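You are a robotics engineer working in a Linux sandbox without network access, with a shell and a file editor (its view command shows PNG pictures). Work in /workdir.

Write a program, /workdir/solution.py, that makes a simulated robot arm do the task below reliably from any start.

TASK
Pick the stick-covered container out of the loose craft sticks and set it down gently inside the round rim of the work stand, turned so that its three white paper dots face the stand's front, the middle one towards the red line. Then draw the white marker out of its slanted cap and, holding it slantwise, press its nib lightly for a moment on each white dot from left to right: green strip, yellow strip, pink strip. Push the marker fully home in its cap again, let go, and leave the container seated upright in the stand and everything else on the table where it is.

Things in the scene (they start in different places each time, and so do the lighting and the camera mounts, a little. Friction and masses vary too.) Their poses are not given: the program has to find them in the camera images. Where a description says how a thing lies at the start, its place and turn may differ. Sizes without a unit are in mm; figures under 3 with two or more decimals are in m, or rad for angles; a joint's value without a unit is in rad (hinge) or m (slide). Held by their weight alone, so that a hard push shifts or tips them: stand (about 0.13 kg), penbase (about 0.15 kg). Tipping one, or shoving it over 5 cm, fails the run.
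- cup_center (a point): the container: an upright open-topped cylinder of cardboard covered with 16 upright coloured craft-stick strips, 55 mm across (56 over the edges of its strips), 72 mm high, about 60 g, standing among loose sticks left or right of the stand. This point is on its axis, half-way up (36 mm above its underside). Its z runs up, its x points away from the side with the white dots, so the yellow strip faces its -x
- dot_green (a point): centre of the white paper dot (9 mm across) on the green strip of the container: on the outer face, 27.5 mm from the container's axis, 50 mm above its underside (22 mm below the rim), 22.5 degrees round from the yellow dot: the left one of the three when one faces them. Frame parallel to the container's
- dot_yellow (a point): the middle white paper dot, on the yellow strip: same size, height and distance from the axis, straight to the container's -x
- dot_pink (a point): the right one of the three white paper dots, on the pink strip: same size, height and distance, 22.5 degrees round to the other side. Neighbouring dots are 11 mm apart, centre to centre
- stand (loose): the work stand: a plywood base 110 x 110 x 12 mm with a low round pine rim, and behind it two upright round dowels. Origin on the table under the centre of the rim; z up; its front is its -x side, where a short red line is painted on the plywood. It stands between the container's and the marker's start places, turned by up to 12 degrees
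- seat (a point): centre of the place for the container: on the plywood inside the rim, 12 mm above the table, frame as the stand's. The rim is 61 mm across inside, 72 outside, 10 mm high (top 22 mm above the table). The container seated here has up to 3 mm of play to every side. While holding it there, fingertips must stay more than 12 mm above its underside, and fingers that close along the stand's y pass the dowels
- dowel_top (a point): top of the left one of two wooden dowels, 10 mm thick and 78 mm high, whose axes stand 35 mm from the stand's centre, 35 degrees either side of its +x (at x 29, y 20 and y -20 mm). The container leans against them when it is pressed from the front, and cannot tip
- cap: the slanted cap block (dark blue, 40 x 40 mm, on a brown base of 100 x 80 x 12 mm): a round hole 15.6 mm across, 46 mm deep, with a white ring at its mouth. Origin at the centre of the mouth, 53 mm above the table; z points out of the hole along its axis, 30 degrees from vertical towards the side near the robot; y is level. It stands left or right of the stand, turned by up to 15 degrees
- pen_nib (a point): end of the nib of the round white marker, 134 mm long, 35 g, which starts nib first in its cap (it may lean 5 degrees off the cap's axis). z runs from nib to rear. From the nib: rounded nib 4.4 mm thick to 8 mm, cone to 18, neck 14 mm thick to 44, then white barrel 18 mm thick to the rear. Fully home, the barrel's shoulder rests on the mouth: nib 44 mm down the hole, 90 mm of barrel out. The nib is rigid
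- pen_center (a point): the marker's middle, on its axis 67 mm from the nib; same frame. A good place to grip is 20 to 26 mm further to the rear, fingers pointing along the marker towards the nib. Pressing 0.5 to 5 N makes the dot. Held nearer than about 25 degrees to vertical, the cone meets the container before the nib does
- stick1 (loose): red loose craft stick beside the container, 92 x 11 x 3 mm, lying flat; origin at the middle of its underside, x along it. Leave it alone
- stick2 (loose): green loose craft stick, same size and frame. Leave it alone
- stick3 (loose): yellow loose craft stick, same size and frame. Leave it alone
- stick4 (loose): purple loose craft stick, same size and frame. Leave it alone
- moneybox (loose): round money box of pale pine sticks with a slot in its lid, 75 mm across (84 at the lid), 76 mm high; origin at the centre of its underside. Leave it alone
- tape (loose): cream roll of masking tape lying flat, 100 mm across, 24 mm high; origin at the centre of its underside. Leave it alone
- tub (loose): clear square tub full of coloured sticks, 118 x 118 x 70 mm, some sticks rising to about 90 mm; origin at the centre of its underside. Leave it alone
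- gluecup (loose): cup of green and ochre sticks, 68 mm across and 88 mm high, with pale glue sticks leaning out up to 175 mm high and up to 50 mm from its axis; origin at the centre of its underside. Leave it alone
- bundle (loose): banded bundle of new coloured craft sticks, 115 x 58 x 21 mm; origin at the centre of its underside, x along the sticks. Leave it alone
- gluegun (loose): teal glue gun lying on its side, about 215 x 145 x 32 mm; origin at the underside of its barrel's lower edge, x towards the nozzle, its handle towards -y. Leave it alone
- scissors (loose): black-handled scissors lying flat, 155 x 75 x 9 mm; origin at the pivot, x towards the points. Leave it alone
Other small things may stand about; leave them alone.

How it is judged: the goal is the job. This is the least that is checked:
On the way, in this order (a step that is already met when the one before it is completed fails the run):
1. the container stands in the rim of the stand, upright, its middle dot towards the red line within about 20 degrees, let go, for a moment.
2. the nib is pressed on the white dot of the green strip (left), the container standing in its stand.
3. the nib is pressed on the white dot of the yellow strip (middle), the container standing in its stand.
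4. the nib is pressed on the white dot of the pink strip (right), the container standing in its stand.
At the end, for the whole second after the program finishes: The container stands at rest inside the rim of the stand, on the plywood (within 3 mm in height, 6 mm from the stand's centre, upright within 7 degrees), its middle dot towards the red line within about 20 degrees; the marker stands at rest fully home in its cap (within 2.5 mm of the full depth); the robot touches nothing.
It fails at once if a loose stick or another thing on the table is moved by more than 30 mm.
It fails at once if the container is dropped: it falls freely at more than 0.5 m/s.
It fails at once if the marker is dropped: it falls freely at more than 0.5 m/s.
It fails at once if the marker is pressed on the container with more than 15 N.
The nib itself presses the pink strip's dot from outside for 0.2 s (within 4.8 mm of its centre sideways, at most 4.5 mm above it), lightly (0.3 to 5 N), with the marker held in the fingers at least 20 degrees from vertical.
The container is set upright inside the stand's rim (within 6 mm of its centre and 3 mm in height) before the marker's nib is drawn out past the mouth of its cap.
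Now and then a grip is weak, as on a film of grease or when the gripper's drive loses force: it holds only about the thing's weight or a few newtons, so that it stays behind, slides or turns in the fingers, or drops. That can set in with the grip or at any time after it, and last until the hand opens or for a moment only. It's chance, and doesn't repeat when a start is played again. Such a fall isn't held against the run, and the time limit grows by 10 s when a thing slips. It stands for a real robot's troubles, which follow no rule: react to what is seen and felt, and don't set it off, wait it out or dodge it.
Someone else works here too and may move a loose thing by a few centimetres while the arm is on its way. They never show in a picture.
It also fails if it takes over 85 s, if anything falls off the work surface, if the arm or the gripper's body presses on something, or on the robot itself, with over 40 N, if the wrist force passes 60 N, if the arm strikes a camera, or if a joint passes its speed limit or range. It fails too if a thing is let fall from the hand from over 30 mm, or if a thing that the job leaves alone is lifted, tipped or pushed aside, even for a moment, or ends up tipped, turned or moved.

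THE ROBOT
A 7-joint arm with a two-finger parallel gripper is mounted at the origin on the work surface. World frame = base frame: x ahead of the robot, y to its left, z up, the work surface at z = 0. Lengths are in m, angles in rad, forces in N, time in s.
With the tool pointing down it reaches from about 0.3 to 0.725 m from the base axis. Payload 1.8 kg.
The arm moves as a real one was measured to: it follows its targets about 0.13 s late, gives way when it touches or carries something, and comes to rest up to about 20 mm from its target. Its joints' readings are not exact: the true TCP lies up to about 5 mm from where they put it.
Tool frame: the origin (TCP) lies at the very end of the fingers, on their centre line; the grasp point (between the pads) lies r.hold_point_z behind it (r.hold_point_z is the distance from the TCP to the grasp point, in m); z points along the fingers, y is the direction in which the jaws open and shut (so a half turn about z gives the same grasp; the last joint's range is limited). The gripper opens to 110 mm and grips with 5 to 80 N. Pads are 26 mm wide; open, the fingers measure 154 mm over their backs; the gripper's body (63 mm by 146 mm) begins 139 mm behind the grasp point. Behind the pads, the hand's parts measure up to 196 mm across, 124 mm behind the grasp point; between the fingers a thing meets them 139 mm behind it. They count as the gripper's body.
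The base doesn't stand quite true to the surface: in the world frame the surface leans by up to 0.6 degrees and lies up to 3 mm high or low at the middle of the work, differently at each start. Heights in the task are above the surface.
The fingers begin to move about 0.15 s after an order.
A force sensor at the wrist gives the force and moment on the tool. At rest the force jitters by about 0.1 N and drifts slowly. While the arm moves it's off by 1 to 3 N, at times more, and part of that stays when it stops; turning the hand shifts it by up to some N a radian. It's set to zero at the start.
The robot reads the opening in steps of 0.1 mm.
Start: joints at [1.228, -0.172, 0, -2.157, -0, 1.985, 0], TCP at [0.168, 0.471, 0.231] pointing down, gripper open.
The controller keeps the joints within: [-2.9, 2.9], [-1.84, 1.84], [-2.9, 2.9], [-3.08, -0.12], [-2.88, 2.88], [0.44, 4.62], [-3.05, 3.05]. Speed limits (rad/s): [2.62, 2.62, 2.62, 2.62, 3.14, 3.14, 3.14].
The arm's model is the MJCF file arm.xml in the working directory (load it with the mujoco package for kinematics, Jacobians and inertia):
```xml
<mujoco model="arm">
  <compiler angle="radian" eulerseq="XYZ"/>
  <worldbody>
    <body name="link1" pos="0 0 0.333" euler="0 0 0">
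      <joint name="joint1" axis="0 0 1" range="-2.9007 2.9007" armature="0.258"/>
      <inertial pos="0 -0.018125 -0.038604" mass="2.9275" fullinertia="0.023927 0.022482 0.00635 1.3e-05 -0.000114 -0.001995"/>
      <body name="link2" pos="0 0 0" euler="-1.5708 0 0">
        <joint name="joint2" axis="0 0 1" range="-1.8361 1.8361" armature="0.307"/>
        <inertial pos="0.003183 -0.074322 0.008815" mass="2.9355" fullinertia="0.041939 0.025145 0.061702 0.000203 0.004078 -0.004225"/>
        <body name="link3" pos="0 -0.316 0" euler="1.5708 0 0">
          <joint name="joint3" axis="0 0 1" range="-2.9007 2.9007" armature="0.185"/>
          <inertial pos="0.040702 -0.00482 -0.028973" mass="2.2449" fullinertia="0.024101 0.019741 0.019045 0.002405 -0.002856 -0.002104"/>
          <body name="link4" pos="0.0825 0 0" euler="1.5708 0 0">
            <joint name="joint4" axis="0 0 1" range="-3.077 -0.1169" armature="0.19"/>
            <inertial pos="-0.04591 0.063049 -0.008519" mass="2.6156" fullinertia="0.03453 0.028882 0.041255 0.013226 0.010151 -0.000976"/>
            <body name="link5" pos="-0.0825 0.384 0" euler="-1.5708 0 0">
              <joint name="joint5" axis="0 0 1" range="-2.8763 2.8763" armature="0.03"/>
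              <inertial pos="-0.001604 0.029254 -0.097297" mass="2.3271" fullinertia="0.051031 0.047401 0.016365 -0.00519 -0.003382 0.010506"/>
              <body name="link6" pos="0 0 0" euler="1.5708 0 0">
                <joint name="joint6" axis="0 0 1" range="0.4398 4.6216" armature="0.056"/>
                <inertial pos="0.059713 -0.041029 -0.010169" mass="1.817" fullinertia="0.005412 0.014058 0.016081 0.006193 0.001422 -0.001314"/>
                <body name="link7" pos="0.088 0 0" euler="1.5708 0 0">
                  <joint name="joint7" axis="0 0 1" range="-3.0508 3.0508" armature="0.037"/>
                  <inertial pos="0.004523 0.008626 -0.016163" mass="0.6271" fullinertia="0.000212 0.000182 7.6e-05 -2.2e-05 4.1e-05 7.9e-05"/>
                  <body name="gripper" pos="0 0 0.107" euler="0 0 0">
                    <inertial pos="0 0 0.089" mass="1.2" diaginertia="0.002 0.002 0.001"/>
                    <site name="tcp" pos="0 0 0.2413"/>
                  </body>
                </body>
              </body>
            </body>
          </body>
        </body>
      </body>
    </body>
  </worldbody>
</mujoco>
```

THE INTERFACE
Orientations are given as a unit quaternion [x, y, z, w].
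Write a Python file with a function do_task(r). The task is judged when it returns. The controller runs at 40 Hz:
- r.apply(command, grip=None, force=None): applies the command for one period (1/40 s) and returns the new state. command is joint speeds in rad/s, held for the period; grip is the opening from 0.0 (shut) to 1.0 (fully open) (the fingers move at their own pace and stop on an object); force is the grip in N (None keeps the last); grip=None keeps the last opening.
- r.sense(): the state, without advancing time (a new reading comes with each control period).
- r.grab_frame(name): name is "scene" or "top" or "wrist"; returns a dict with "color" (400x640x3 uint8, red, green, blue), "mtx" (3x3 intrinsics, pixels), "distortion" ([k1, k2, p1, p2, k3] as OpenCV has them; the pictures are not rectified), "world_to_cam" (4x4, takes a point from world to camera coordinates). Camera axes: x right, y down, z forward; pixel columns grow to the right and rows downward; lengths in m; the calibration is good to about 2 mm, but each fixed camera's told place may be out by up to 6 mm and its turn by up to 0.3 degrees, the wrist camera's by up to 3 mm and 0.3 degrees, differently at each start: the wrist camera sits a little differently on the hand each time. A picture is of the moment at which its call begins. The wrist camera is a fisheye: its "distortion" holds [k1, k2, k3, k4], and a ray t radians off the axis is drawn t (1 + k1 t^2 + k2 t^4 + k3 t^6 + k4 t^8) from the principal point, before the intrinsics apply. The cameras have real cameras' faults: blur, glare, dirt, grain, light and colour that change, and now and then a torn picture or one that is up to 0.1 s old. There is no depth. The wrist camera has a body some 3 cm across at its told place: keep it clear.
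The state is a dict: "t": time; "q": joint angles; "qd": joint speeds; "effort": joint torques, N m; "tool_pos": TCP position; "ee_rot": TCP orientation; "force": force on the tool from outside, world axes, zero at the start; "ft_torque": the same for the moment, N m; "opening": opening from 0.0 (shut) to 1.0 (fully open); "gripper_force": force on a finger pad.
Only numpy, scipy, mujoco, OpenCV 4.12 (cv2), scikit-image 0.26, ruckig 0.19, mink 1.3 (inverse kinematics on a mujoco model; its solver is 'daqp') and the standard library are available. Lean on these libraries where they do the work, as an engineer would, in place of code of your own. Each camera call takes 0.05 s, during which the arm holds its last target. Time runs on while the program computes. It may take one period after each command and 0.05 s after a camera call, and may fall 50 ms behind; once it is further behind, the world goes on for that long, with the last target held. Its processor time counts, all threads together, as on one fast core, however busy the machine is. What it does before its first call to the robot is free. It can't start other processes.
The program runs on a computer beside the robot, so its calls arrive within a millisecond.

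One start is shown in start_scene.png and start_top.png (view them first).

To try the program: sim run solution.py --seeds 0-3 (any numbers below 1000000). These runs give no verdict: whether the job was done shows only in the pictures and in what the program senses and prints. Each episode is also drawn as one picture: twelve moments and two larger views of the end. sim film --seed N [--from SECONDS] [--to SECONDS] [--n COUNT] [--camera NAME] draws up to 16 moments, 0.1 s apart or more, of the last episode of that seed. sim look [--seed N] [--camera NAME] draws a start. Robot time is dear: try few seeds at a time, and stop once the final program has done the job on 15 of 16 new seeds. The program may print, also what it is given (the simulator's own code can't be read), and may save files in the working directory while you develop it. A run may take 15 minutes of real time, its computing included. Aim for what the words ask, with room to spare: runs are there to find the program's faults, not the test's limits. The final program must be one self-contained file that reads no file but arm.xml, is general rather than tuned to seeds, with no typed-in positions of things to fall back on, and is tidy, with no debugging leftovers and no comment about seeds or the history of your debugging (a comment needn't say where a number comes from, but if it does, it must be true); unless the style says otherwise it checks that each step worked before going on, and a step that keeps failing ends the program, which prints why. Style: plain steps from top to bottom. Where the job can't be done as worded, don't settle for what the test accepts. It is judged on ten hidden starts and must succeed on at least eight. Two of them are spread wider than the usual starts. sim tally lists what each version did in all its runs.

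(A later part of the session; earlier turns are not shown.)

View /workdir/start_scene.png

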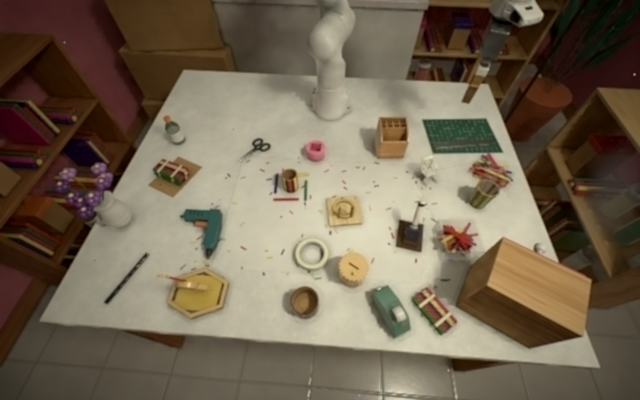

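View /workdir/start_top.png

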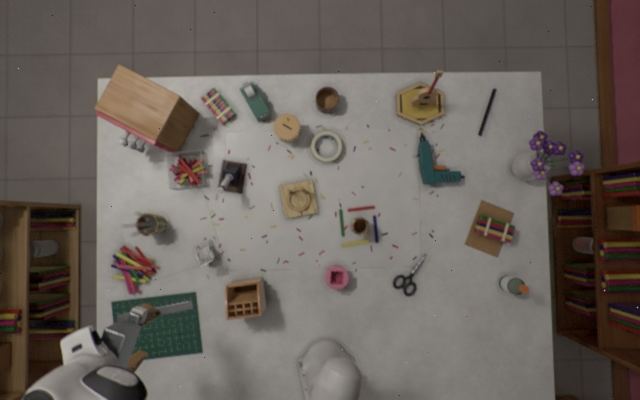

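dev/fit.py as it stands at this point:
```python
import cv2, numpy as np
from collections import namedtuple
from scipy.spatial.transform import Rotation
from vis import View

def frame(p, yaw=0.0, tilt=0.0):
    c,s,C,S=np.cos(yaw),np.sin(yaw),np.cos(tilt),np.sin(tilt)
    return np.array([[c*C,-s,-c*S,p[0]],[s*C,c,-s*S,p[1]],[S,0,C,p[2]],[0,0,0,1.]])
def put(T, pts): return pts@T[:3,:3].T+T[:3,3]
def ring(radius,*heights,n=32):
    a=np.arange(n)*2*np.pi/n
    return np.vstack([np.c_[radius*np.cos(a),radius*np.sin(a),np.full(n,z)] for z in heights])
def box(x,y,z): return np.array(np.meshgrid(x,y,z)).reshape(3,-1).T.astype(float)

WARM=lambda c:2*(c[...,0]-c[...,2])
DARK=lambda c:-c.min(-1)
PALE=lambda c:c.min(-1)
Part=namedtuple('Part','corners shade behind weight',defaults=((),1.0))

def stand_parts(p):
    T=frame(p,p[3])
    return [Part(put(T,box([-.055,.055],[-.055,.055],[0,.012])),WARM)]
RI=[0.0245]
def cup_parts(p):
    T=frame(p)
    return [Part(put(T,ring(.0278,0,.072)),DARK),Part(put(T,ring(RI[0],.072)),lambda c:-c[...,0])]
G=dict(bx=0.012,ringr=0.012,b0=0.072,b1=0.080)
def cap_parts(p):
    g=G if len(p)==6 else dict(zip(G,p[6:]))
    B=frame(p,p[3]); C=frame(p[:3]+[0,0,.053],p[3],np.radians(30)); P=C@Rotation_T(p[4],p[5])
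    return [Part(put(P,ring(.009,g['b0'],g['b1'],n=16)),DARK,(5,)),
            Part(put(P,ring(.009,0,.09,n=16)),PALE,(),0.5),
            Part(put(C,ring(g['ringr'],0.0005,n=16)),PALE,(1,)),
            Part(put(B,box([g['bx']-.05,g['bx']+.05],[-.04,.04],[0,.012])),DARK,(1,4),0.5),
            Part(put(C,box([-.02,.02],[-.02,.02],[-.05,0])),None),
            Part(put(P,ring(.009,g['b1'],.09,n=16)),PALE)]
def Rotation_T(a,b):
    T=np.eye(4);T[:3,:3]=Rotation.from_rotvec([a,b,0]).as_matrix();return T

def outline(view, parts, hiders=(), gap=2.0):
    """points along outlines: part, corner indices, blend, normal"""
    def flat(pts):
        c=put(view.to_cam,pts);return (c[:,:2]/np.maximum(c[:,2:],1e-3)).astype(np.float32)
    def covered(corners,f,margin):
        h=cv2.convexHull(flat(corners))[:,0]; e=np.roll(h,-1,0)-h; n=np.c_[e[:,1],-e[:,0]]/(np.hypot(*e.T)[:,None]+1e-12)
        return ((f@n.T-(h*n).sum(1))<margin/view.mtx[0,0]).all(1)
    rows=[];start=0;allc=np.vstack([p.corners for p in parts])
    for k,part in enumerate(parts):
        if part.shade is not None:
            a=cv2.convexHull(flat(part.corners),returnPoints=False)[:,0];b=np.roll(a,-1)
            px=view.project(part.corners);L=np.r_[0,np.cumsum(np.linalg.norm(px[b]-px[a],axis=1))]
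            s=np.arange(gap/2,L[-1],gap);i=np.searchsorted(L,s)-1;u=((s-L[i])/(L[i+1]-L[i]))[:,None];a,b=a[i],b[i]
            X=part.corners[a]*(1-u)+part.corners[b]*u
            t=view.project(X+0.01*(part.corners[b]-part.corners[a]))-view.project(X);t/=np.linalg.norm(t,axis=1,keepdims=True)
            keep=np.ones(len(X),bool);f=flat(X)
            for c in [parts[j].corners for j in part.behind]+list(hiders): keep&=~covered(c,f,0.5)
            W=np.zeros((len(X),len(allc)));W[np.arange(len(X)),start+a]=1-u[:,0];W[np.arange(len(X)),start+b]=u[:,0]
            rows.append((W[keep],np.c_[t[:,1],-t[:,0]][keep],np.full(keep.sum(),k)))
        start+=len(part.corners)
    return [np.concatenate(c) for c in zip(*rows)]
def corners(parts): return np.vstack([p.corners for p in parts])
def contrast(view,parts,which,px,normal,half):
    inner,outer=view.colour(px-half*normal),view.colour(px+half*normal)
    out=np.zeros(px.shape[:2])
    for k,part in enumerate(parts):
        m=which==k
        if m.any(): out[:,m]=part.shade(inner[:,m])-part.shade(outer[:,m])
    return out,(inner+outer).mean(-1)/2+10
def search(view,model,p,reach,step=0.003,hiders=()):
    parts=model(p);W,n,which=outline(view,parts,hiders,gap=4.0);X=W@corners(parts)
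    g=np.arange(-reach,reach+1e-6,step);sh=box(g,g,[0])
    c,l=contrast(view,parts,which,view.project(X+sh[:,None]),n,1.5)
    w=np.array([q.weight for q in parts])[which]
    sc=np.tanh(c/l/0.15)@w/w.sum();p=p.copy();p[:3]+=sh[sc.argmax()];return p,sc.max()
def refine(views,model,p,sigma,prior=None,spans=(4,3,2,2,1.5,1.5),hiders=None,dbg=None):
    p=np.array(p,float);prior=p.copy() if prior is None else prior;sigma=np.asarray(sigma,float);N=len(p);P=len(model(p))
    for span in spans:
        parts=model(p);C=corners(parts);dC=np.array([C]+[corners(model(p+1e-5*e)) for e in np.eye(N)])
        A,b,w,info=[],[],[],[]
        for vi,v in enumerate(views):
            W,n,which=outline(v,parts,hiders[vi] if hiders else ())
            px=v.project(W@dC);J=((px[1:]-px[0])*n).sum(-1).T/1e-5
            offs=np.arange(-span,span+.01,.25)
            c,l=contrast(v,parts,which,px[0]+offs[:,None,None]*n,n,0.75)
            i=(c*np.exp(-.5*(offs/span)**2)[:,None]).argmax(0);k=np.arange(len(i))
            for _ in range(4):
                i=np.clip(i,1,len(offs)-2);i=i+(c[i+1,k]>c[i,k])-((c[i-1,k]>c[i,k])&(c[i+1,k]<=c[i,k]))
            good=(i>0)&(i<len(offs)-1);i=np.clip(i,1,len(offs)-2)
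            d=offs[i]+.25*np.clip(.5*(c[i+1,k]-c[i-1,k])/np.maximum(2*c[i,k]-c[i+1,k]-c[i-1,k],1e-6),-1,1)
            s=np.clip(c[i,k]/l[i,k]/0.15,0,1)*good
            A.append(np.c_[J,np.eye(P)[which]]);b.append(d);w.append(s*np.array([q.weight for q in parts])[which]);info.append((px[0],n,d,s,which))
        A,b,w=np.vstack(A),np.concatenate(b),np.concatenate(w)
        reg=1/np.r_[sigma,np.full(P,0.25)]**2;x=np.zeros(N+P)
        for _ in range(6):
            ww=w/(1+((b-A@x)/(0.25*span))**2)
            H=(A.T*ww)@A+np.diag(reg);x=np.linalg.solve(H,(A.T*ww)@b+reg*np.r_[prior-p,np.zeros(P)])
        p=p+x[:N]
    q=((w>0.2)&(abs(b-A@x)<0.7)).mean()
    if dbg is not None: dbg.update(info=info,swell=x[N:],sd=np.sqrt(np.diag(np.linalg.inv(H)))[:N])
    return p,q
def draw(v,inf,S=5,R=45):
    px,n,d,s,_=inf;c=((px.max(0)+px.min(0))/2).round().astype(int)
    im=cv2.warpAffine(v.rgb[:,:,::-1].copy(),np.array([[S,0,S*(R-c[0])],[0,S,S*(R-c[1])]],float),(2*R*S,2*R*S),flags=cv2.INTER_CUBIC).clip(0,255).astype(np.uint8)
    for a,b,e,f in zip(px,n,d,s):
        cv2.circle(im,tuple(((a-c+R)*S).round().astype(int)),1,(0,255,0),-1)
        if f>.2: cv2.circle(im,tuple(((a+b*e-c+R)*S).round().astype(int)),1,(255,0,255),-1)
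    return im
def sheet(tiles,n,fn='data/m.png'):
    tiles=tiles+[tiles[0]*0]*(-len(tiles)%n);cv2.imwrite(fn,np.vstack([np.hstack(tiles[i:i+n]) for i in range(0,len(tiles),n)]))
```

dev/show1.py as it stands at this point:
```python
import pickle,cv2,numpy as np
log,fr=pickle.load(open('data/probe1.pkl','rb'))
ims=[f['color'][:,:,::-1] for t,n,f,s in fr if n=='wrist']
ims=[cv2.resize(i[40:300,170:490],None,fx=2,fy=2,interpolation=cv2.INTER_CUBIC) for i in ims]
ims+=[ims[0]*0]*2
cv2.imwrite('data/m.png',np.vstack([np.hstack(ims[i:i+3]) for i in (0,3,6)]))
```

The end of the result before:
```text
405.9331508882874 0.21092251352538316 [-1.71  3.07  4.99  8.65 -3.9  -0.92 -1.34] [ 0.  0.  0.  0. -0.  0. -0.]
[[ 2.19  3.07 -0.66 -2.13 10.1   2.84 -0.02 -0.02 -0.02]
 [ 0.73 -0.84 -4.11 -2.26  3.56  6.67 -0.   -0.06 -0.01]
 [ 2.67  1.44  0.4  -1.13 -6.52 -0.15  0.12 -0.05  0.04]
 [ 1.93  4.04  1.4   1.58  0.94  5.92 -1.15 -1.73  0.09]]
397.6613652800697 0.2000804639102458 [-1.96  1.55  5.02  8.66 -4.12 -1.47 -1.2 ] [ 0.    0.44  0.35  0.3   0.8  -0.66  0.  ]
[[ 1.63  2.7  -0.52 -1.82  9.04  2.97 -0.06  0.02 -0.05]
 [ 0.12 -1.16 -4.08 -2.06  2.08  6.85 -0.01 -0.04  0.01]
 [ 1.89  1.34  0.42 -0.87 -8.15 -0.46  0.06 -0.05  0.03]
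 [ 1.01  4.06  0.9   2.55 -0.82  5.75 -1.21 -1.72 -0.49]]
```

```bash
cd /workdir; cat > solution.py <<'E'
"""Seat the stick-covered container in its stand, dot its three paper dots, and cap the marker again.

Lengths are in m, angles in rad. A hand pose is (x, y, z, yaw, tilt): the TCP, the heading of the
wrist camera's side of the hand, and how far the fingers point forward from straight down.
"""
from collections import namedtuple

import cv2
import mink
import mujoco
import numpy as np
import ruckig
from scipy.spatial.transform import Rotation

DT = 1 / 40
UP = np.array([0.0, 0.0, 1.0])
FULL_OPENING = 0.110

CUP_RADIUS, CUP_HEIGHT, DOT_HEIGHT = 0.0275, 0.072, 0.050
SEAT_HEIGHT, RIM_TOP = 0.012, 0.022
MOUTH_HEIGHT, CAP_SLANT = 0.053, np.radians(30)
PEN_LENGTH, PEN_DEPTH, NIB_RADIUS = 0.134, 0.044, 0.0022
STRIP = np.radians(22.5)
DOTS = (("green", -STRIP), ("yellow", 0.0), ("pink", STRIP))


class Failed(Exception):
    """A step did not work and the program cannot go on."""


class Retry(Exception):
    """This try at a step did not work."""


# ---------------------------------------------------------------- geometry

def frame(origin, yaw=0.0, tilt=0.0):
    """A frame turned about the vertical by yaw, its z leaning towards its -x by tilt."""
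    c, s, ct, st = np.cos(yaw), np.sin(yaw), np.cos(tilt), np.sin(tilt)
    return np.array([[c * ct, -s, -c * st, origin[0]],
                     [s * ct, c, -s * st, origin[1]],
                     [st, 0, ct, origin[2]],
                     [0, 0, 0, 1.0]])


def put(T, points):
    return np.asarray(points) @ T[:3, :3].T + T[:3, 3]


def wrap(angle):
    return (angle + np.pi) % (2 * np.pi) - np.pi


def hand_pose(position, yaw=0.0, tilt=0.0):
    return np.r_[position, yaw, tilt]


def hand_frame(pose):
    """Frame at the TCP with z up the fingers and x towards the camera."""
    return frame(pose, pose[3], pose[4])


def pose_holding(local, target, yaw, tilt=0.0):
    """The hand pose that brings a point given in the hand's frame to a target."""
    return hand_pose(target - put(frame(np.zeros(3), yaw, tilt), local), yaw, tilt)


def rings(radius, *heights, n=24):
    a = np.arange(n) * 2 * np.pi / n
    return np.vstack([np.c_[radius * np.cos(a), radius * np.sin(a), np.full(n, z)] for z in heights])


def grid(xs, ys, zs):
    return np.array(np.meshgrid(xs, ys, zs), float).reshape(3, -1).T


# ---------------------------------------------------------------- arm

class Arm:
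    """Moves the hand along smooth paths, making up for the arm's softness and joint friction."""

    # Measured on this arm: its springs and dampers, joint friction, and the readings' offsets.
    JOINT_K, JOINT_D = np.array([40, 30, 50, 25, 35, 25, 10]), np.array([4, 6, 5, 5, 3, 2, 1])
    FLANGE_K, FLANGE_D = np.repeat([400, 15], 3), np.repeat([37, 2], 3)
    FRICTION = np.array([0.8, 1.4, 0.7, 0.85, 1.05, 0.5, 0.38])
    READING_OFFSET = np.array([0, 3.0, 5.0, 8.7, -3.9, -0.9, 0]) * 1e-3
    FLIP = np.diag([1.0, -1.0, -1.0, 1.0])
    SENSOR = np.array([0, 0, 0.2413])

    def __init__(self, r):
        self.r = r
        self.model = mujoco.MjModel.from_xml_path("arm.xml")
        self.plan, self.scratch = mink.Configuration(self.model), mink.Configuration(self.model)
        self.reach = mink.FrameTask("tcp", "site", position_cost=1.0, orientation_cost=0.5)
        self.elbow_up = mink.PostureTask(self.model, cost=[0, 0, 0.3, 0, 0.003, 0, 0])
        self.elbow_up.set_target(np.zeros(7))
        self.limits = [mink.ConfigurationLimit(self.model, min_distance_from_limits=0.05)]
        self.state = r.sense()
        self.target = self.state["q"].copy()
        self.plan.update(self.target + self.READING_OFFSET)
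        self.path = [self.target.copy()] * 4
        self.bias = np.zeros(7)
        self.felt = [np.zeros(6)]
        self.camera_shift = np.zeros(3)
        T = self.frame()
        self.pose = hand_pose(T[:3, 3], np.arctan2(T[1, 0], T[0, 0]), np.arcsin(T[2, 0]))

    def forward(self, q):
        self.scratch.update(q)
        return self.scratch.get_transform_frame_to_world("tcp", "site").as_matrix() @ self.FLIP

    def frame(self):
        """Where the hand is now."""
        return self.forward(self.state["q"] + self.READING_OFFSET)

    def gap(self):
        return self.state["opening"] * FULL_OPENING

    def step(self, pose, **fingers):
        """Follow the path to its next pose for one control period."""
        self.pose = np.array(pose, float)
        self.reach.set_target(mink.SE3.from_matrix(hand_frame(self.pose) @ self.FLIP))
        for _ in range(2):
            dq = mink.solve_ik(self.plan, [self.reach, self.elbow_up], 1.0, "daqp", damping=1e-4,
                               limits=self.limits)
            self.plan.integrate_inplace(dq, 1.0)
        self.path = self.path[1:] + [self.plan.q - self.READING_OFFSET]
        q0, q1, q2, q3 = self.path
        speed, acceleration = (q3 - q2) / DT, (q3 - 2 * q2 + q1) / DT ** 2
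        error, speed_error = q1 - self.state["q"], (q2 - q0) / (2 * DT) - self.state["qd"]

        J, inertial = np.zeros((6, 7)), np.zeros(7)
        mujoco.mj_jacBody(self.model, self.plan.data, J[:3], J[3:], self.model.body("gripper").id)
        mujoco.mj_forward(self.model, self.plan.data)
        mujoco.mj_mulM(self.model, self.plan.data, inertial, acceleration)
        stiffness = np.diag(self.JOINT_K) + J.T * self.FLANGE_K @ J
        damping = np.diag(self.JOINT_D) + J.T * self.FLANGE_D @ J
        torque = inertial + damping @ speed + 0.8 * self.FRICTION * np.tanh((speed + 12 * error) / 0.01)
        self.bias = np.clip(self.bias + 8 * DT * np.clip(error, -0.004, 0.004), -0.04, 0.04)
        wanted = q3 + np.linalg.solve(stiffness, torque) + 2 * error + 0.07 * speed_error + self.bias
        wanted = np.clip(wanted, *(self.model.jnt_range + [0.02, -0.02]).T)

        command = np.clip((wanted - self.target) / DT, -2.4, 2.4)
        self.target += command * DT
        self.state = self.r.apply(command, **fingers)
        self.felt = self.felt[-11:] + [np.r_[self.state["force"], self.state["ft_torque"]]]

    def move(self, pose, speed=0.45, until=None):
        """Move in a straight line. Returns True if `until` stopped the move early."""
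        goal, line = ruckig.InputParameter(5), ruckig.Trajectory(5)
        goal.current_position, goal.target_position = list(self.pose), list(pose)
        goal.max_velocity = [speed] * 3 + [1.6, 0.8]
        goal.max_acceleration = [1.0] * 3 + [4.0, 2.0]
        goal.max_jerk = [5.0 if speed > 0.15 else 1.5] * 3 + [20.0, 10.0]
        goal.synchronization = ruckig.Synchronization.Phase
        ruckig.Ruckig(5).calculate(goal, line)
        for t in np.arange(DT, line.duration + DT, DT):
            self.step(line.at_time(min(t, line.duration))[0])
            if until is not None and until():
                return True
        return False

    def shift(self, offset, speed=0.45, until=None):
        return self.move(self.pose + np.r_[offset, 0, 0], speed, until)

    def rise_to(self, z):
        self.shift(max(z - self.pose[2], 0) * UP)

    def wait(self, seconds):
        for _ in range(round(seconds / DT)):
            self.step(self.pose)

    def yield_to_contact(self):
        """Stay where the hand has got to instead of pushing on."""
        self.step(np.r_[self.frame()[:3, 3], self.pose[3:]])

    def load(self, periods=3):
        """Mean force and moment of the last periods."""
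        return np.mean(self.felt[-periods:], axis=0)

    def pushed_back(self, direction, newtons):
        """A test for a force against `direction` beyond the one felt now."""
        zero = self.load(6)
        return lambda: (zero - self.load(2))[:3] @ direction > newtons

    def open(self, gap):
        self.step(self.pose, grip=gap / FULL_OPENING)

    def close(self, newtons):
        """Close in two stages, the first to just short of the thing's width."""
        self.step(self.pose, grip=0.0, force=newtons)
        self.wait(0.3)
        for _ in range(40):
            before = self.gap()
            self.wait(0.1)
            if abs(self.gap() - before) < 0.0003:
                break

    def look(self, held=()):
        """A wrist picture taken at rest. `held` are shapes in the hand's frame that hide things."""
        self.wait(0.25)
        shots = [self.r.grab_frame("wrist") for _ in range(3)]
        hand = self.frame()
        mount = np.linalg.inv(self.forward(self.state["q"])) @ np.linalg.inv(shots[1]["world_to_cam"])
        mount[:3, 3] += self.camera_shift
        g = self.gap() / 2
        finger = np.vstack([grid([-0.013, 0.013], [g, g + 0.004], [0]),
                            grid([-0.015, 0.015], [g, g + 0.038], [0.11])])
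        hiders = [put(hand, shape) for shape in (finger, finger * [1, -1, 1], *held)]
        return View(shots, hand @ mount, fisheye=True, hiders=hiders, hand=hand)


# ---------------------------------------------------------------- pictures

class View:
    """The median of three pictures, which drops tears and grain, with the camera's calibration."""

    def __init__(self, shots, camera, fisheye=False, hiders=(), hand=None):
        a, b, c = (shot["color"] for shot in shots)
        self.rgb = np.maximum(np.minimum(a, b), np.minimum(np.maximum(a, b), c)).astype(np.float32)
        self.mtx = np.asarray(shots[0]["mtx"], float)
        self.distortion = np.asarray(shots[0]["distortion"], float)
        self.to_camera, self.eye = np.linalg.inv(camera), camera[:3, 3]
        self.fisheye, self.hiders, self.hand = fisheye, list(hiders), hand

    def rays(self, points):
        c = put(self.to_camera, points)
        return c[..., :2] / np.maximum(c[..., 2:], 1e-3)

    def project(self, points):
        rays = self.rays(points).reshape(-1, 1, 2)
        if self.fisheye:
            pixels = cv2.fisheye.distortPoints(rays, self.mtx, self.distortion)
        else:
            pixels, _ = cv2.projectPoints(cv2.convertPointsToHomogeneous(rays), np.zeros(3), np.zeros(3),
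                                          self.mtx, self.distortion)
        return pixels.reshape(points.shape[:-1] + (2,))

    def colour(self, pixels):
        return cv2.remap(self.rgb, pixels.astype(np.float32), None, cv2.INTER_LINEAR,
                         borderMode=cv2.BORDER_REPLICATE)

    def hidden(self, points, shapes):
        """Which points lie within the outline of one of the convex shapes."""
        rays, hidden = self.rays(points), np.zeros(points.shape[:-1], bool)
        for shape in shapes:
            hull = cv2.convexHull(self.rays(shape).astype(np.float32))[:, 0]
            edge = np.roll(hull, -1, axis=0) - hull
            normal = np.c_[edge[:, 1], -edge[:, 0]] / np.hypot(*edge.T)[:, None]
            hidden |= (rays @ normal.T - (hull * normal).sum(1) < 0.5 / self.mtx[0, 0]).all(-1)
        return hidden


CELL = 0.003


def table_map(view, z):
    """The picture laid flat at height z, its colours relative to the table's around them."""
    x, y = np.meshgrid(np.arange(0.25, 0.86, CELL), np.arange(-0.56, 0.56, CELL), indexing="ij")
    rgb = view.colour(view.project(np.dstack([x, y, np.full_like(x, z)])))
    small = cv2.resize(rgb, None, fx=1 / 3, fy=1 / 3, interpolation=cv2.INTER_AREA).astype(np.uint8)
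    table = cv2.resize(cv2.medianBlur(small, 27), rgb.shape[1::-1]).astype(np.float32)
    return x, y, cv2.GaussianBlur(rgb, (0, 0), 0.7) / (table + 1)


def mean_over(image, region, yaw=0.0):
    """At every cell of a map, its mean over the region(u, v) around that cell."""
    u, v = np.mgrid[-27:28, -27:28] * CELL
    kernel = region(u * np.cos(yaw) + v * np.sin(yaw), v * np.cos(yaw) - u * np.sin(yaw)).astype(np.float32)
    return cv2.filter2D(image, -1, kernel / kernel.sum(), borderType=cv2.BORDER_REPLICATE)


def survey(r):
    """Rough poses (x, y, z, yaw) of the stand and the cap, and likely places of the container."""
    shots = [r.grab_frame("top") for _ in range(3)]
    view = View(shots, np.linalg.inv(shots[0]["world_to_cam"]))
    x, y, rgb = table_map(view, SEAT_HEIGHT)
    reachable = (x > 0.36) & (np.hypot(x, y) < 0.8) & (abs(y) < 0.43)

    def rectangle(name, image, half_x, half_y):
        def band(near, far):
            return lambda u, v: np.digitize(np.maximum(abs(u) - half_x, abs(v) - half_y), [near, far]) == 1
        yaws = np.radians(np.arange(-24, 25, 6))
        score = reachable * np.array([mean_over(image, band(-0.016, -0.002), yaw)
                                      - mean_over(image, band(0.003, 0.014), yaw) for yaw in yaws])
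        if score.max() < 0.4:
            raise Failed(f"the {name} is not in the top picture")
        k, i, j = np.unravel_index(score.argmax(), score.shape)
        return np.array([x[i, j], y[i, j], 0, yaws[k]])

    (R, G, B), light = cv2.split(rgb), rgb.mean(2)
    wood = np.clip((np.minimum(R, 1.15 * G) - B) / (light + 0.05) / 0.15, 0, 1) * np.clip((light - 0.35) / 0.15, 0, 1)
    dark = np.clip((0.85 - G) / 0.3, 0, 1) * np.clip(1 + (R - G) / 0.08, 0, 1)
    stand, cap = rectangle("stand", wood, 0.055, 0.055), rectangle("cap", dark, 0.05, 0.04)

    x, y, rgb = table_map(view, CUP_HEIGHT)
    (R, G, B), light = cv2.split(rgb), rgb.mean(2)
    brown = (np.clip((0.75 - B) / 0.3, 0, 1) * np.clip((R - B) / (light + 0.05) / 0.2, 0, 1)
             * np.clip(1 + (R - G) / 0.05, 0, 1))
    solid = np.clip((0.8 - rgb.min(2)) / 0.3, 0, 1)
    score = (mean_over(brown, lambda u, v: np.hypot(u, v) < 0.023)
             - mean_over(solid, lambda u, v: abs(np.hypot(u, v) - 0.042) < 0.007))
    score *= reachable & ((y - stand[1]) * np.sign(stand[1] - cap[1]) > 0.06)
    cups = []
    for _ in range(2):
        i, j = np.unravel_index(score.argmax(), score.shape)
        cups.append(np.array([x[i, j], y[i, j], 0]))
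        score *= np.hypot(x - x[i, j], y - y[i, j]) > 0.06
    return stand, cap, cups


# A model maps a thing's pose to convex parts. A part's outline shows as a drop in its `shade`
# from inside to outside, except where it is `behind` other parts of the model.
Part = namedtuple("Part", "corners shade behind weight", defaults=((), 1.0))


def wooden(rgb):
    return 2 * (rgb[..., 0] - rgb[..., 2])


def pale(rgb):
    return rgb.min(-1)


def dark(rgb):
    return -rgb.min(-1)


def hollow(rgb):
    return -rgb[..., 0]


def stand_model(p):
    """p: x, y, z, yaw."""
    return [Part(put(frame(p, p[3]), grid([-0.055, 0.055], [-0.055, 0.055], [0, SEAT_HEIGHT])), wooden)]


def cup_model(p):
    """p: x, y, z of the underside's centre."""
    return [Part(rings(0.0276, 0, CUP_HEIGHT, n=32) + p[:3], dark),
            Part(rings(0.0243, CUP_HEIGHT, n=32) + p[:3], hollow)]


def seated_model(p):
    """p: the stand's pose, then the container's x and y from the seat."""
    outside, inside = cup_model(p[:3] + np.r_[p[4:6], SEAT_HEIGHT])
    return [outside._replace(weight=0.3), inside, stand_model(p)[0]._replace(behind=(0,))]


def mouth_frame(cap):
    return frame(cap[:3] + MOUTH_HEIGHT * UP, cap[3], CAP_SLANT)


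def cap_model(p):
    """p: x, y, z of the table under the mouth, yaw."""
    mouth = mouth_frame(p)
    return [Part(put(mouth, grid([-0.02, 0.02], [-0.02, 0.02], [-0.05, 0])), None),
            Part(put(frame(p, p[3]), grid([-0.0445, 0.0555], [-0.0397, 0.0397], [0, 0.012])), dark, (0,), 0.5),
            Part(put(mouth, rings(0.012, 0.0005)), pale),
            Part(put(mouth, rings(0.0078, 0.0005)), dark)]


def capped_pen_frame(p):
    """The marker's frame, at its nib, for a pose of capped_model."""
    lean = np.eye(4)
    lean[:3, :3] = Rotation.from_rotvec([p[4], p[5], 0]).as_matrix()
    return mouth_frame(p) @ lean @ frame((p[6] - PEN_DEPTH) * UP)


def barrel_parts(pen, first):
    """The barrel, its dark band and its white end, as parts number `first` and on."""
    return [Part(put(pen, rings(0.009, PEN_DEPTH, PEN_LENGTH, n=16)), pale, (), 0.5),
            Part(put(pen, rings(0.009, 0.119, 0.127, n=16)), dark, (first + 2,)),
            Part(put(pen, rings(0.009, 0.127, PEN_LENGTH, n=16)), pale, (), 0.5)]


def capped_model(p):
    """p: the cap's pose, the marker's lean about the cap's x and y, and how far it is from home."""
    block, base, ring, _ = cap_model(p)
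    return [block, base._replace(behind=(0, 3)), ring._replace(behind=(3,))] + barrel_parts(capped_pen_frame(p), 3)


def corners(parts):
    return np.vstack([part.corners for part in parts])


def outline(view, parts, spacing):
    """Points on the visible outlines, as blends of corners, with outward normals and part numbers."""
    everything, rows, first = corners(parts), [], 0
    for k, part in enumerate(parts):
        if part.shade is not None:
            a = first + cv2.convexHull(view.rays(part.corners).astype(np.float32), returnPoints=False)[:, 0]
            b = np.roll(a, -1)
            edge = view.project(everything[b]) - view.project(everything[a])
            length = np.r_[0, np.cumsum(np.hypot(*edge.T))]
            along = np.arange(spacing / 2, length[-1], spacing)
            i = np.searchsorted(length, along) - 1
            u, n = (along - length[i]) / np.diff(length)[i], np.arange(len(i))
            blend = np.zeros((len(i), len(everything)))
            blend[n, a[i]], blend[n, b[i]] = 1 - u, u
            normal = np.c_[edge[i, 1], -edge[i, 0]] / np.diff(length)[i, None]
            seen = ~view.hidden(blend @ everything, [parts[j].corners for j in part.behind] + view.hiders)
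            rows.append((blend[seen], normal[seen], np.full(seen.sum(), k)))
        first += len(part.corners)
    return [np.concatenate(column) for column in zip(*rows)]


def contrast(view, parts, which, pixels, across):
    """The drop in each part's shade across its outline, and the brightness there."""
    inner, outer = view.colour(pixels - across), view.colour(pixels + across)
    drop = np.zeros(pixels.shape[:2])
    for k in np.unique(which):
        drop[:, which == k] = parts[k].shade(inner[:, which == k]) - parts[k].shade(outer[:, which == k])
    return drop, (inner + outer).mean(-1) / 2 + 10


def search(view, model, p, reach):
    """Slide the model over the table to where its outlines stand out best."""
    parts = model(p)
    blend, normal, which = outline(view, parts, 4.0)
    steps = np.arange(-reach, reach + 1e-6, 0.0025)
    shifts = grid(steps, steps, [0])
    drop, light = contrast(view, parts, which, view.project(blend @ corners(parts) + shifts[:, None]), 1.5 * normal)
    score = np.tanh(drop / light / 0.2) @ np.array([part.weight for part in parts])[which]
    return p + np.r_[shifts[score.argmax()], np.zeros(len(p) - 3)]


def find_edges(view, parts, which, pixels, normal, span):
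    """Offset along each normal to the nearest strong edge, in pixels, and that edge's strength (0 to 1)."""
    offsets, n = np.arange(-span, span + 0.01, 0.25), np.arange(len(which))
    drop, light = contrast(view, parts, which, pixels + offsets[:, None, None] * normal, 0.75 * normal)
    before, at, after = drop[:-2], drop[1:-1], drop[2:]
    peaks = np.where((at >= before) & (at > after), at, 0)
    i = (peaks * np.exp(-0.5 * (offsets[1:-1, None] / span) ** 2)).argmax(0)
    fraction = (after - before)[i, n] / np.maximum(2 * (2 * at - before - after)[i, n], 1e-6)
    return offsets[i + 1] + 0.25 * np.clip(fraction, -1, 1), np.clip(peaks[i, n] / light[i + 1, n] / 0.15, 0, 1)


def fit(views, model, start, spread, prior=None):
    """Fit a model's outlines to the edges in the views, its pose expected within `spread` of `prior`.

    Returns the pose and the share of the outlines that lies on an edge.
    """
    p = np.array(start, float)
    prior = p.copy() if prior is None else prior
    for span in (4, 3, 2.5, 2, 2):
        parts = model(p)
        weight = np.array([part.weight for part in parts])
        nudged = np.array([corners(parts)] + [corners(model(p + 1e-5 * e)) for e in np.eye(len(p))])
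        rows = []
        for view in views:
            blend, normal, which = outline(view, parts, 2.0)
            if len(which) < 10:
                return p, 0.0
            pixels = view.project(blend @ nudged)
            slope = ((pixels[1:] - pixels[0]) * normal).sum(-1).T / 1e-5
            # The extra unknowns let blur swell or shrink each outline a little.
            rows.append((np.c_[slope, np.eye(len(parts))[which]], weight[which],
                         *find_edges(view, parts, which, pixels[0], normal, span)))
        A, trust, offset, strength = (np.concatenate(column) for column in zip(*rows))
        pull = 1 / np.r_[spread, np.full(len(parts), 0.25)] ** 2
        change = np.zeros(len(pull))
        for _ in range(6):
            weighted = A.T * trust * strength / (1 + ((offset - A @ change) / (0.25 * span)) ** 2)
            change = np.linalg.solve(weighted @ A + np.diag(pull),
                                     weighted @ offset + pull * np.r_[prior - p, np.zeros(len(parts))])
        p = p + change[:len(p)]
    return p, np.average((strength > 0.2) & (abs(offset - A @ change) < 0.7), weights=trust)


YELLOW, PINK, BLACK, PURPLE = (0.85, 0.78, 0.25), (0.85, 0.25, 0.38), (0.17, 0.17, 0.17), (0.25, 0.18, 0.52)
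ORANGE, GREEN, RED = (0.9, 0.45, 0.2), (0.2, 0.5, 0.2), (0.8, 0.17, 0.17)
# The container's strips, anticlockwise from above, beginning with the one under the middle dot.
STRIPS = np.array([YELLOW, PINK, BLACK, PURPLE, ORANGE, GREEN, YELLOW, BLACK,
                   RED, BLACK, YELLOW, PINK, ORANGE, PURPLE, BLACK, GREEN])


def cup_yaw(views, base, near=None):
    """The container's yaw from the colours of its strips, and how well they match (up to 1)."""
    from_x = np.radians(np.arange(360.0))
    outward = np.c_[np.cos(from_x), np.sin(from_x), np.zeros(360)]
    wall = base + CUP_RADIUS * outward + np.arange(0.014, 0.043, 0.004)[:, None, None] * UP
    pattern = STRIPS[np.round(from_x / STRIP).astype(int) % 16]
    pattern = np.mean([np.roll(pattern, k, axis=0) for k in range(-5, 6)], axis=0)
    turned = np.array([np.roll(pattern, 180 + k, axis=0) for k in range(360)])
    match = np.zeros(360)
    for view in views:
        sight = view.eye - wall[3]
        facing = (sight * outward).sum(1) / np.linalg.norm(sight, axis=1)
        weight = np.clip(facing / facing.max() - 0.45, 0, 1) * ~view.hidden(wall[3], view.hiders)
        weight /= weight.sum() + 1e-9

        def centred(colours):
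            colours = colours - 0.6 * colours.mean(-1, keepdims=True)
            colours = (colours - (weight @ colours)[..., None, :]) * np.sqrt(weight)[:, None]
            return colours / (np.linalg.norm(colours, axis=(-2, -1), keepdims=True) + 1e-9)
        match += (centred(turned) * centred(view.colour(view.project(wall)).mean(0))).sum((1, 2)) / len(views)
    if near is not None:
        match[abs(wrap(from_x - near)) > np.radians(30)] = -1
    return wrap(from_x[match.argmax()]), match.max()


# ---------------------------------------------------------------- looking for things

Thing = namedtuple("Thing", "name model spread")
CUP = Thing("container", cup_model, [0.05, 0.05, 0.003])
STAND = Thing("stand", stand_model, [0.05, 0.05, 0.003, 0.3])
SEATED = Thing("stand with the container", seated_model, [0.05, 0.05, 0.003, 0.3, 0.003, 0.003])
CAP = Thing("cap", cap_model, [0.05, 0.05, 0.003, 0.3])
CAPPED = Thing("cap with the marker", capped_model, [0.05, 0.05, 0.003, 0.3, 0.06, 0.06, 0.0003])
GOOD_FIT = 0.4
SAFE_HEIGHT = 0.165


def relocate(view, thing, p, reach=0.05):
    """A thing's pose from one view, at the height known already. It may have been moved since."""
    spread = np.array(thing.spread)
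    spread[2] = 0.0003
    best, quality = fit([view], thing.model, p, spread)
    elsewhere = search(view, thing.model, p, reach)
    if np.linalg.norm(elsewhere[:2] - best[:2]) > 0.003:
        other, other_quality = fit([view], thing.model, elsewhere, spread)
        if other_quality > quality:
            best, quality = other, other_quality
    if quality < GOOD_FIT:
        raise Retry(f"the {thing.name} cannot be made out")
    return best


def locate(arm, thing, p, ahead=0.0):
    """A thing's pose from a view from either side, and those views."""
    side, views = np.sign(arm.pose[1] - p[1]) or 1.0, []
    arm.rise_to(SAFE_HEIGHT)
    for _ in range(5):
        x, y = p[0] + ahead - 0.082, p[1] + side * 0.12 - 0.015
        radius = np.hypot(x, y)
        arm.move(hand_pose([*np.array([x, y]) * np.clip(radius, 0.33, 0.72) / radius, SAFE_HEIGHT]))
        view, before, side = arm.look(), p, -side
        p = relocate(view, thing, before)
        views = views + [view] if np.linalg.norm(p[:2] - before[:2]) < 0.009 else [view]
        if len(views) == 2:
            p, quality = fit(views, thing.model, p, thing.spread)
            if quality > GOOD_FIT:
                return p, views
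            views = [view]
    raise Retry(f"the views of the {thing.name} disagree")


def moved(a, b, by=0.004):
    return np.linalg.norm(a[:2] - b[:2]) > by


def hand_yaw_for(yaw, position):
    """The heading nearest to `yaw` that the last joint can turn to."""
    bearing = np.arctan2(position[1], position[0])
    return bearing + np.clip(wrap(yaw - bearing), -2.95, 2.95)


# ---------------------------------------------------------------- the container

CUP_GRIP_HEIGHT = 0.026
CARRY_HEIGHT = RIM_TOP + 0.008


def grip_cup(arm, cup, yaw):
    """Grip the container across its y. Returns its underside's centre and its yaw in the hand."""
    heading = hand_yaw_for(yaw, cup)
    arm.open(0.088)
    arm.move(hand_pose(cup + 0.13 * UP, heading))
    for height in (0.09, CUP_GRIP_HEIGHT):
        if arm.move(hand_pose(cup + height * UP, heading), 0.1, arm.pushed_back(-UP, 8)):
            raise Retry("the fingers met something above the container")
        expected, cup = cup, relocate(arm.look(), CUP, cup)
        if moved(cup, expected, 0.005):
            raise Retry("the container has moved")
    arm.move(hand_pose(cup + CUP_GRIP_HEIGHT * UP, heading), 0.1)
    arm.close(25)
    if abs(arm.gap() - 2 * CUP_RADIUS) > 0.004:
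        raise Retry("the container is not between the fingers")
    view = arm.look()
    cup = relocate(view, CUP, cup, 0.01)
    turn = wrap(cup_yaw([view], cup, yaw)[0] - heading)
    held = put(np.linalg.inv(view.hand), cup)
    # The fingers centre the container, so any offset seen across them is the camera's.
    arm.camera_shift[1] -= held[1]
    return held * [1, 0, 1], turn


def check_cup_held(arm, view, held):
    """The container's place in the hand now, unless it has slipped."""
    cup, quality = fit([view], cup_model, put(view.hand, held), [0.003, 0.003, 0.003])
    now = put(np.linalg.inv(view.hand), cup)
    print("held", now * 1e3, quality)
    if quality < GOOD_FIT or np.linalg.norm(now - held) > 0.004 or arm.gap() < 0.05:
        raise Retry("the container has slipped")


def carry_to_seat(arm, stand, held, turn):
    """Carry the container low round the dowels and lower it into the rim. Returns the stand's pose."""
    def to(x, y, z, speed, until=None):
        return arm.move(pose_holding(held, put(frame(stand, stand[3]), [x, y, z]), stand[3] - turn), speed, until)

    def look():
        view = arm.look()
        check_cup_held(arm, view, held)
        view.hiders.append(put(view.hand, rings(0.029, 0, CUP_HEIGHT) + held))
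        return view

    arm.shift(CARRY_HEIGHT * UP, 0.1)
    look()
    x, y, _ = put(np.linalg.inv(frame(stand, stand[3])), arm.pose[:3])
    if x > -0.02 and abs(y) > 0.08:
        to(-0.06, np.clip(y, -0.13, 0.13), CARRY_HEIGHT, 0.3)
    for _ in range(3):
        to(-0.075, 0, CARRY_HEIGHT, 0.3)
        view = look()
        stand, _ = fit([view], stand_model, relocate(view, STAND, stand), STAND.spread)
        to(-0.006, 0, CARRY_HEIGHT, 0.1)
        expected, stand = stand, relocate(look(), STAND, stand)
        print("stand", expected, stand)
        if not moved(stand, expected):
            break
    else:
        raise Retry("the stand keeps moving")
    to(0, 0, RIM_TOP + 0.004, 0.03)
    arm.wait(0.2)
    touched = to(0, 0, SEAT_HEIGHT - 0.006, 0.015, arm.pushed_back(-UP, 2.5))
    arm.yield_to_contact()
    height = put(arm.frame(), held)[2] - stand[2] - SEAT_HEIGHT
    print("set down", touched, height)
    if not touched or height > 0.005:
        raise Retry("the container has not gone down into the rim")
    return stand


def seat_container(arm, stand, cups):
    cup, views = locate(arm, CUP, cups[0])
    yaw, match = cup_yaw(views, cup)
    print("cup", cup, yaw, match)
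    stand[2] = cup[2]
    held, turn = grip_cup(arm, cup, yaw)
    print("grip", held, turn, arm.camera_shift, arm.gap())
    stand = carry_to_seat(arm, stand, held, turn)
    arm.open(0.078)
    arm.wait(0.5)
    arm.shift(0.07 * UP, 0.15)
    seated, views = locate(arm, SEATED, np.r_[stand, 0, 0], -0.07)
    yaw, match = cup_yaw(views, seated[:3] + np.r_[seated[4:], SEAT_HEIGHT])
    print("seated", seated, yaw, match)
    return seated, wrap(yaw - seated[3])


# ---------------------------------------------------------------- the marker

PEN_GRIP = 0.080
PEN_SLANT = np.radians(38)


def draw_marker(arm, cap):
    cap, _ = locate(arm, CAPPED, cap)
    print("cap", cap)
    arm.open(0.045)

    def grip_pose(back):
        pen = capped_pen_frame(cap)
        tilt = np.arccos(pen[2, 2]) - PEN_SLANT
        return pose_holding((arm.r.hold_point_z - back) * UP, put(pen, PEN_GRIP * UP), cap[3], tilt)
    arm.move(grip_pose(0.085))
    cap = relocate(arm.look(), CAPPED, cap)
    print("cap", cap)
    arm.move(grip_pose(0.07))
    arm.move(grip_pose(0), 0.1)
    cap = relocate(arm.look(), CAPPED, cap)
    print("cap", cap)
    arm.close(40)
    view = arm.look()
    cap = relocate(view, CAPPED, cap)
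    print("cap", cap, arm.gap())
    pen = np.linalg.inv(view.hand) @ capped_pen_frame(cap)
    print(pen)
    pen = frame(pen[:3, 3] * [1, 0, 1], 0, np.arctan2(-pen[0, 2], pen[2, 2]))
    arm.shift(mouth_frame(cap)[:3, 2] * 0.062, 0.05)
    arm.look()
    return cap[:4], pen


def press_dot(arm, seated, turn, pen, angle):
    tip = put(pen, NIB_RADIUS * UP)
    inward = frame(np.zeros(3), seated[3] + turn + angle)[:3, 0]
    dot = seated[:3] + np.r_[seated[4:], SEAT_HEIGHT + DOT_HEIGHT] - (CUP_RADIUS + NIB_RADIUS) * inward
    arm.move(pose_holding(tip, dot - 0.006 * inward, seated[3]), 0.1)
    arm.wait(0.4)
    zero = arm.load(8)

    def force():
        lever = put(arm.frame(), tip) - put(arm.frame(), arm.SENSOR)
        arm_ = np.cross(lever, -inward)
        return (arm.load(2) - zero)[3:] @ arm_ / (arm_ @ arm_)
    log = []
    for _ in range(140):
        f = force()
        depth = (put(arm.frame(), tip) - dot) @ inward
        log.append((f, depth * 1e3))
        if depth > 0.008 or sum(l[0] > 0.6 for l in log) > 24:
            break
        arm.step(arm.pose + np.r_[inward * np.clip((1.1 - f) * 0.006, -0.004, 0.006) * DT, 0, 0])
    print(np.array(log)[::3].T.round(2))
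    arm.move(pose_holding(tip, dot - 0.010 * inward, seated[3]), 0.1)
    arm.look()


def do_task(r):
    arm = Arm(r)
    stand, cap, cups = survey(r)
    arm.move(hand_pose([0.36, 0.27, 0.23], 0.6))
    seated, turn = seat_container(arm, stand, cups)
    cap = np.r_[put(frame(cap, cap[3]), [-0.012, 0, seated[2]]), cap[3], 0, -0.035, 0]
    cap, pen = draw_marker(arm, cap)
    nib = pen[:3, 3]
    arm.shift(0.035 * UP)
    arm.move(pose_holding(nib, put(frame(seated, seated[3]), [-0.07, 0, 0.10]), seated[3]))
    seated = relocate(arm.look(), SEATED, seated)
    print("seated", seated)
    arm.move(pose_holding(nib, put(frame(seated, seated[3]), [-0.045, 0, 0.062]), seated[3]))
    for name, angle in DOTS:
        seated = relocate(arm.look(), SEATED, seated)
        print(name, seated)
        press_dot(arm, seated, turn, pen, angle)
    arm.move(pose_holding(nib, put(frame(seated, seated[3]), [-0.06, 0, 0.10]), seated[3]))
    tilt = CAP_SLANT - np.arccos(pen[2, 2])
    arm.move(pose_holding(nib, put(mouth_frame(cap), 0.05 * UP), cap[3], tilt))
    cap = relocate(arm.look(), CAP, cap)
    print("cap", cap)
    arm.move(pose_holding(nib, put(mouth_frame(cap), 0.008 * UP), cap[3], tilt), 0.1)
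    cap = relocate(arm.look(), CAP, cap)
    print("cap", cap)
    axis = mouth_frame(cap)[:3, 2]
    hit = arm.move(pose_holding(nib, put(mouth_frame(cap), -0.05 * UP), cap[3], tilt), 0.025, arm.pushed_back(-axis, 4))
    arm.yield_to_contact()
    print(hit, put(np.linalg.inv(mouth_frame(cap)) @ arm.frame(), nib))
    arm.open(0.045)
    arm.wait(0.5)
    arm.shift(0.09 * UP, 0.2)
    print(relocate(arm.look(), CAPPED, np.r_[cap, 0, -0.035, 0]))
E
cat > dev/hook.py <<'E'

# ======== dev recording
import pickle as _pk, traceback as _tb, time as _time
np.set_printoptions(precision=4,suppress=True,linewidth=200)
_L=dict(steps=[],views=[],fits=[])
_step,_look,_fit,_task=Arm.step,Arm.look,fit,do_task
def _s(self,pose,**k):
    _step(self,pose,**k);_L['steps'].append((self.pose.copy(),self.state));_L['arm']=self
def _l(self,*a,**k):
    v=_look(self,*a,**k);v.idx=len(_L['views']);v.t=self.state['t'];v.state=self.state;v.shift=self.camera_shift.copy();_L['views'].append(v);return v
def fit(views,model,start,spread,*a,**k):
    p,q=_fit(views,model,start,spread,*a,**k)
    _L['fits'].append(dict(views=[getattr(v,'idx',-1) for v in views],hiders=[list(v.hiders) for v in views],model=model.__name__,start=np.array(start),spread=spread,p=p,q=q,parts=[(x.corners,x.shade and x.shade.__name__,x.behind,x.weight) for x in model(p)]));return p,q
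Arm.step,Arm.look=_s,_l
def do_task(r):
    try: _task(r)
    except Exception: print(_tb.format_exc())
    name='%08d'%(_time.time()*1000%1e8)
    _L.pop('arm',None)
    _L['views']=[{**v.__dict__,'rgb':v.rgb.astype(np.uint8)} for v in _L['views']]
    _pk.dump(_L,open(f'data/run_{name}.pkl','wb'));print('LOG',name)
E
cat > dev/go.sh <<'E'
#!/bin/bash
cd /workdir; cat solution.py $2 dev/hook.py > dev/run.py; sim run dev/run.py --seeds $1 > data/out.txt; cat data/out.txt
awk '/^seed [0-9]+:/{s=$2;sub(":","",s)} /LOG/{system("mv data/run_"$2".pkl data/s"s".pkl")}' data/out.txt
E
chmod +x dev/go.sh
cat > dev/show.py <<'E'
import sys;sys.path[:0]=['.','dev']
import solution as S,pickle,cv2,numpy as np
np.set_printoptions(precision=4,suppress=True,linewidth=200)
def load(seed):
    L=pickle.load(open(f'data/s{seed}.pkl','rb'));V=[]
    for d in L['views']:
        v=S.View.__new__(S.View);v.__dict__.update(d);v.rgb=v.rgb.astype(np.float32);V.append(v)
    L['V']=V;return L
def draw(v,parts=None,txt='',Z=4,R=48,c=None):
    if parts:
        b,n,w=S.outline(v,parts,2.);px=v.project(b@S.corners(parts));d,s=S.find_edges(v,parts,w,px,n,2)
        if c is None: c=((px.max(0)+px.min(0))/2).round().astype(int)
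    elif c is None: c=np.array([330,205])
    c=np.array(c)
    im=cv2.warpAffine(v.rgb[:,:,::-1].copy(),np.array([[Z,0,Z*(R-c[0])],[0,Z,Z*(R-c[1])]],float),(2*R*Z,2*R*Z),flags=cv2.INTER_CUBIC)
    im=(im*min(2,235/np.percentile(im,98))).clip(0,255).astype(np.uint8)
    if parts:
      for a,b,e,f in zip(px,n,d,s):
        cv2.circle(im,tuple(((a-c+R)*Z).round().astype(int)),1,(0,255,0) if f>.2 and abs(e)<.7 else (255,0,255),-1)
    cv2.putText(im,txt,(3,14),0,.5,(255,0,0));return im
def sheet(tiles,n,fn='data/m.png'):
    tiles=tiles+[tiles[0]*0]*(-len(tiles)%n);cv2.imwrite(fn,np.vstack([np.hstack(tiles[i:i+n]) for i in range(0,len(tiles),n)]))
if __name__=='__main__':
    L=load(sys.argv[1]);T=[];lo,hi=(map(int,sys.argv[2:4]) if len(sys.argv)>2 else (0,99))
    for i,v in list(enumerate(L['V']))[lo:hi]:
        fs=[f for f in L['fits'] if i in f['views']]
        if fs:
            f=fs[-1] if len(fs[-1]['views'])>1 else max([f for f in fs if f['model']==fs[-1]['model']],key=lambda f:f['q']);v.hiders=f['hiders'][f['views'].index(i)]
            T.append(draw(v,[S.Part(c,s and getattr(S,s),b,w) for c,s,b,w in f['parts']],f"{i} t{v.t:.1f} {f['model']} {f['q']:.2f}"))
        else: T.append(draw(v,None,f'{i} t{v.t:.1f}'))
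    sheet(T,5)
E
dev/go.sh 1; python dev/show.py 1
```

View /workdir/data/m.png

```text
seed 1: ran (9.82 s, 0.2 s of it while the program computed)
  peaks (forces smoothed over 0.04 s; joint_speed as a share of its limit): {'wrist_N': 2.94, 'joint_speed': 0.45}
  printed:
    cup [ 0.5337 -0.145  -0.0006] 2.8623399732707 0.8392028257067117
    Traceback (most recent call last):
      File "/workdir/dev/run.py", line 760, in do_task
        try: _task(r)
             ~~~~~^^^
      File "/workdir/dev/run.py", line 716, in do_task
        seated, turn = seat_container(arm, stand, cups)
                       ~~~~~~~~~~~~~~^^^^^^^^^^^^^^^^^^
      File "/workdir/dev/run.py", line 641, in seat_container
        held, turn = grip_cup(arm, cup, yaw)
                     ~~~~~~~~^^^^^^^^^^^^^^^
      File "/workdir/dev/run.py", line 575, in grip_cup
        raise Retry("the container has moved")
    program.Retry: the container has moved
    
    LOG 18251336
seed 1 drawn, picture: /workdir/pics/film_6_1.png
1 run
```

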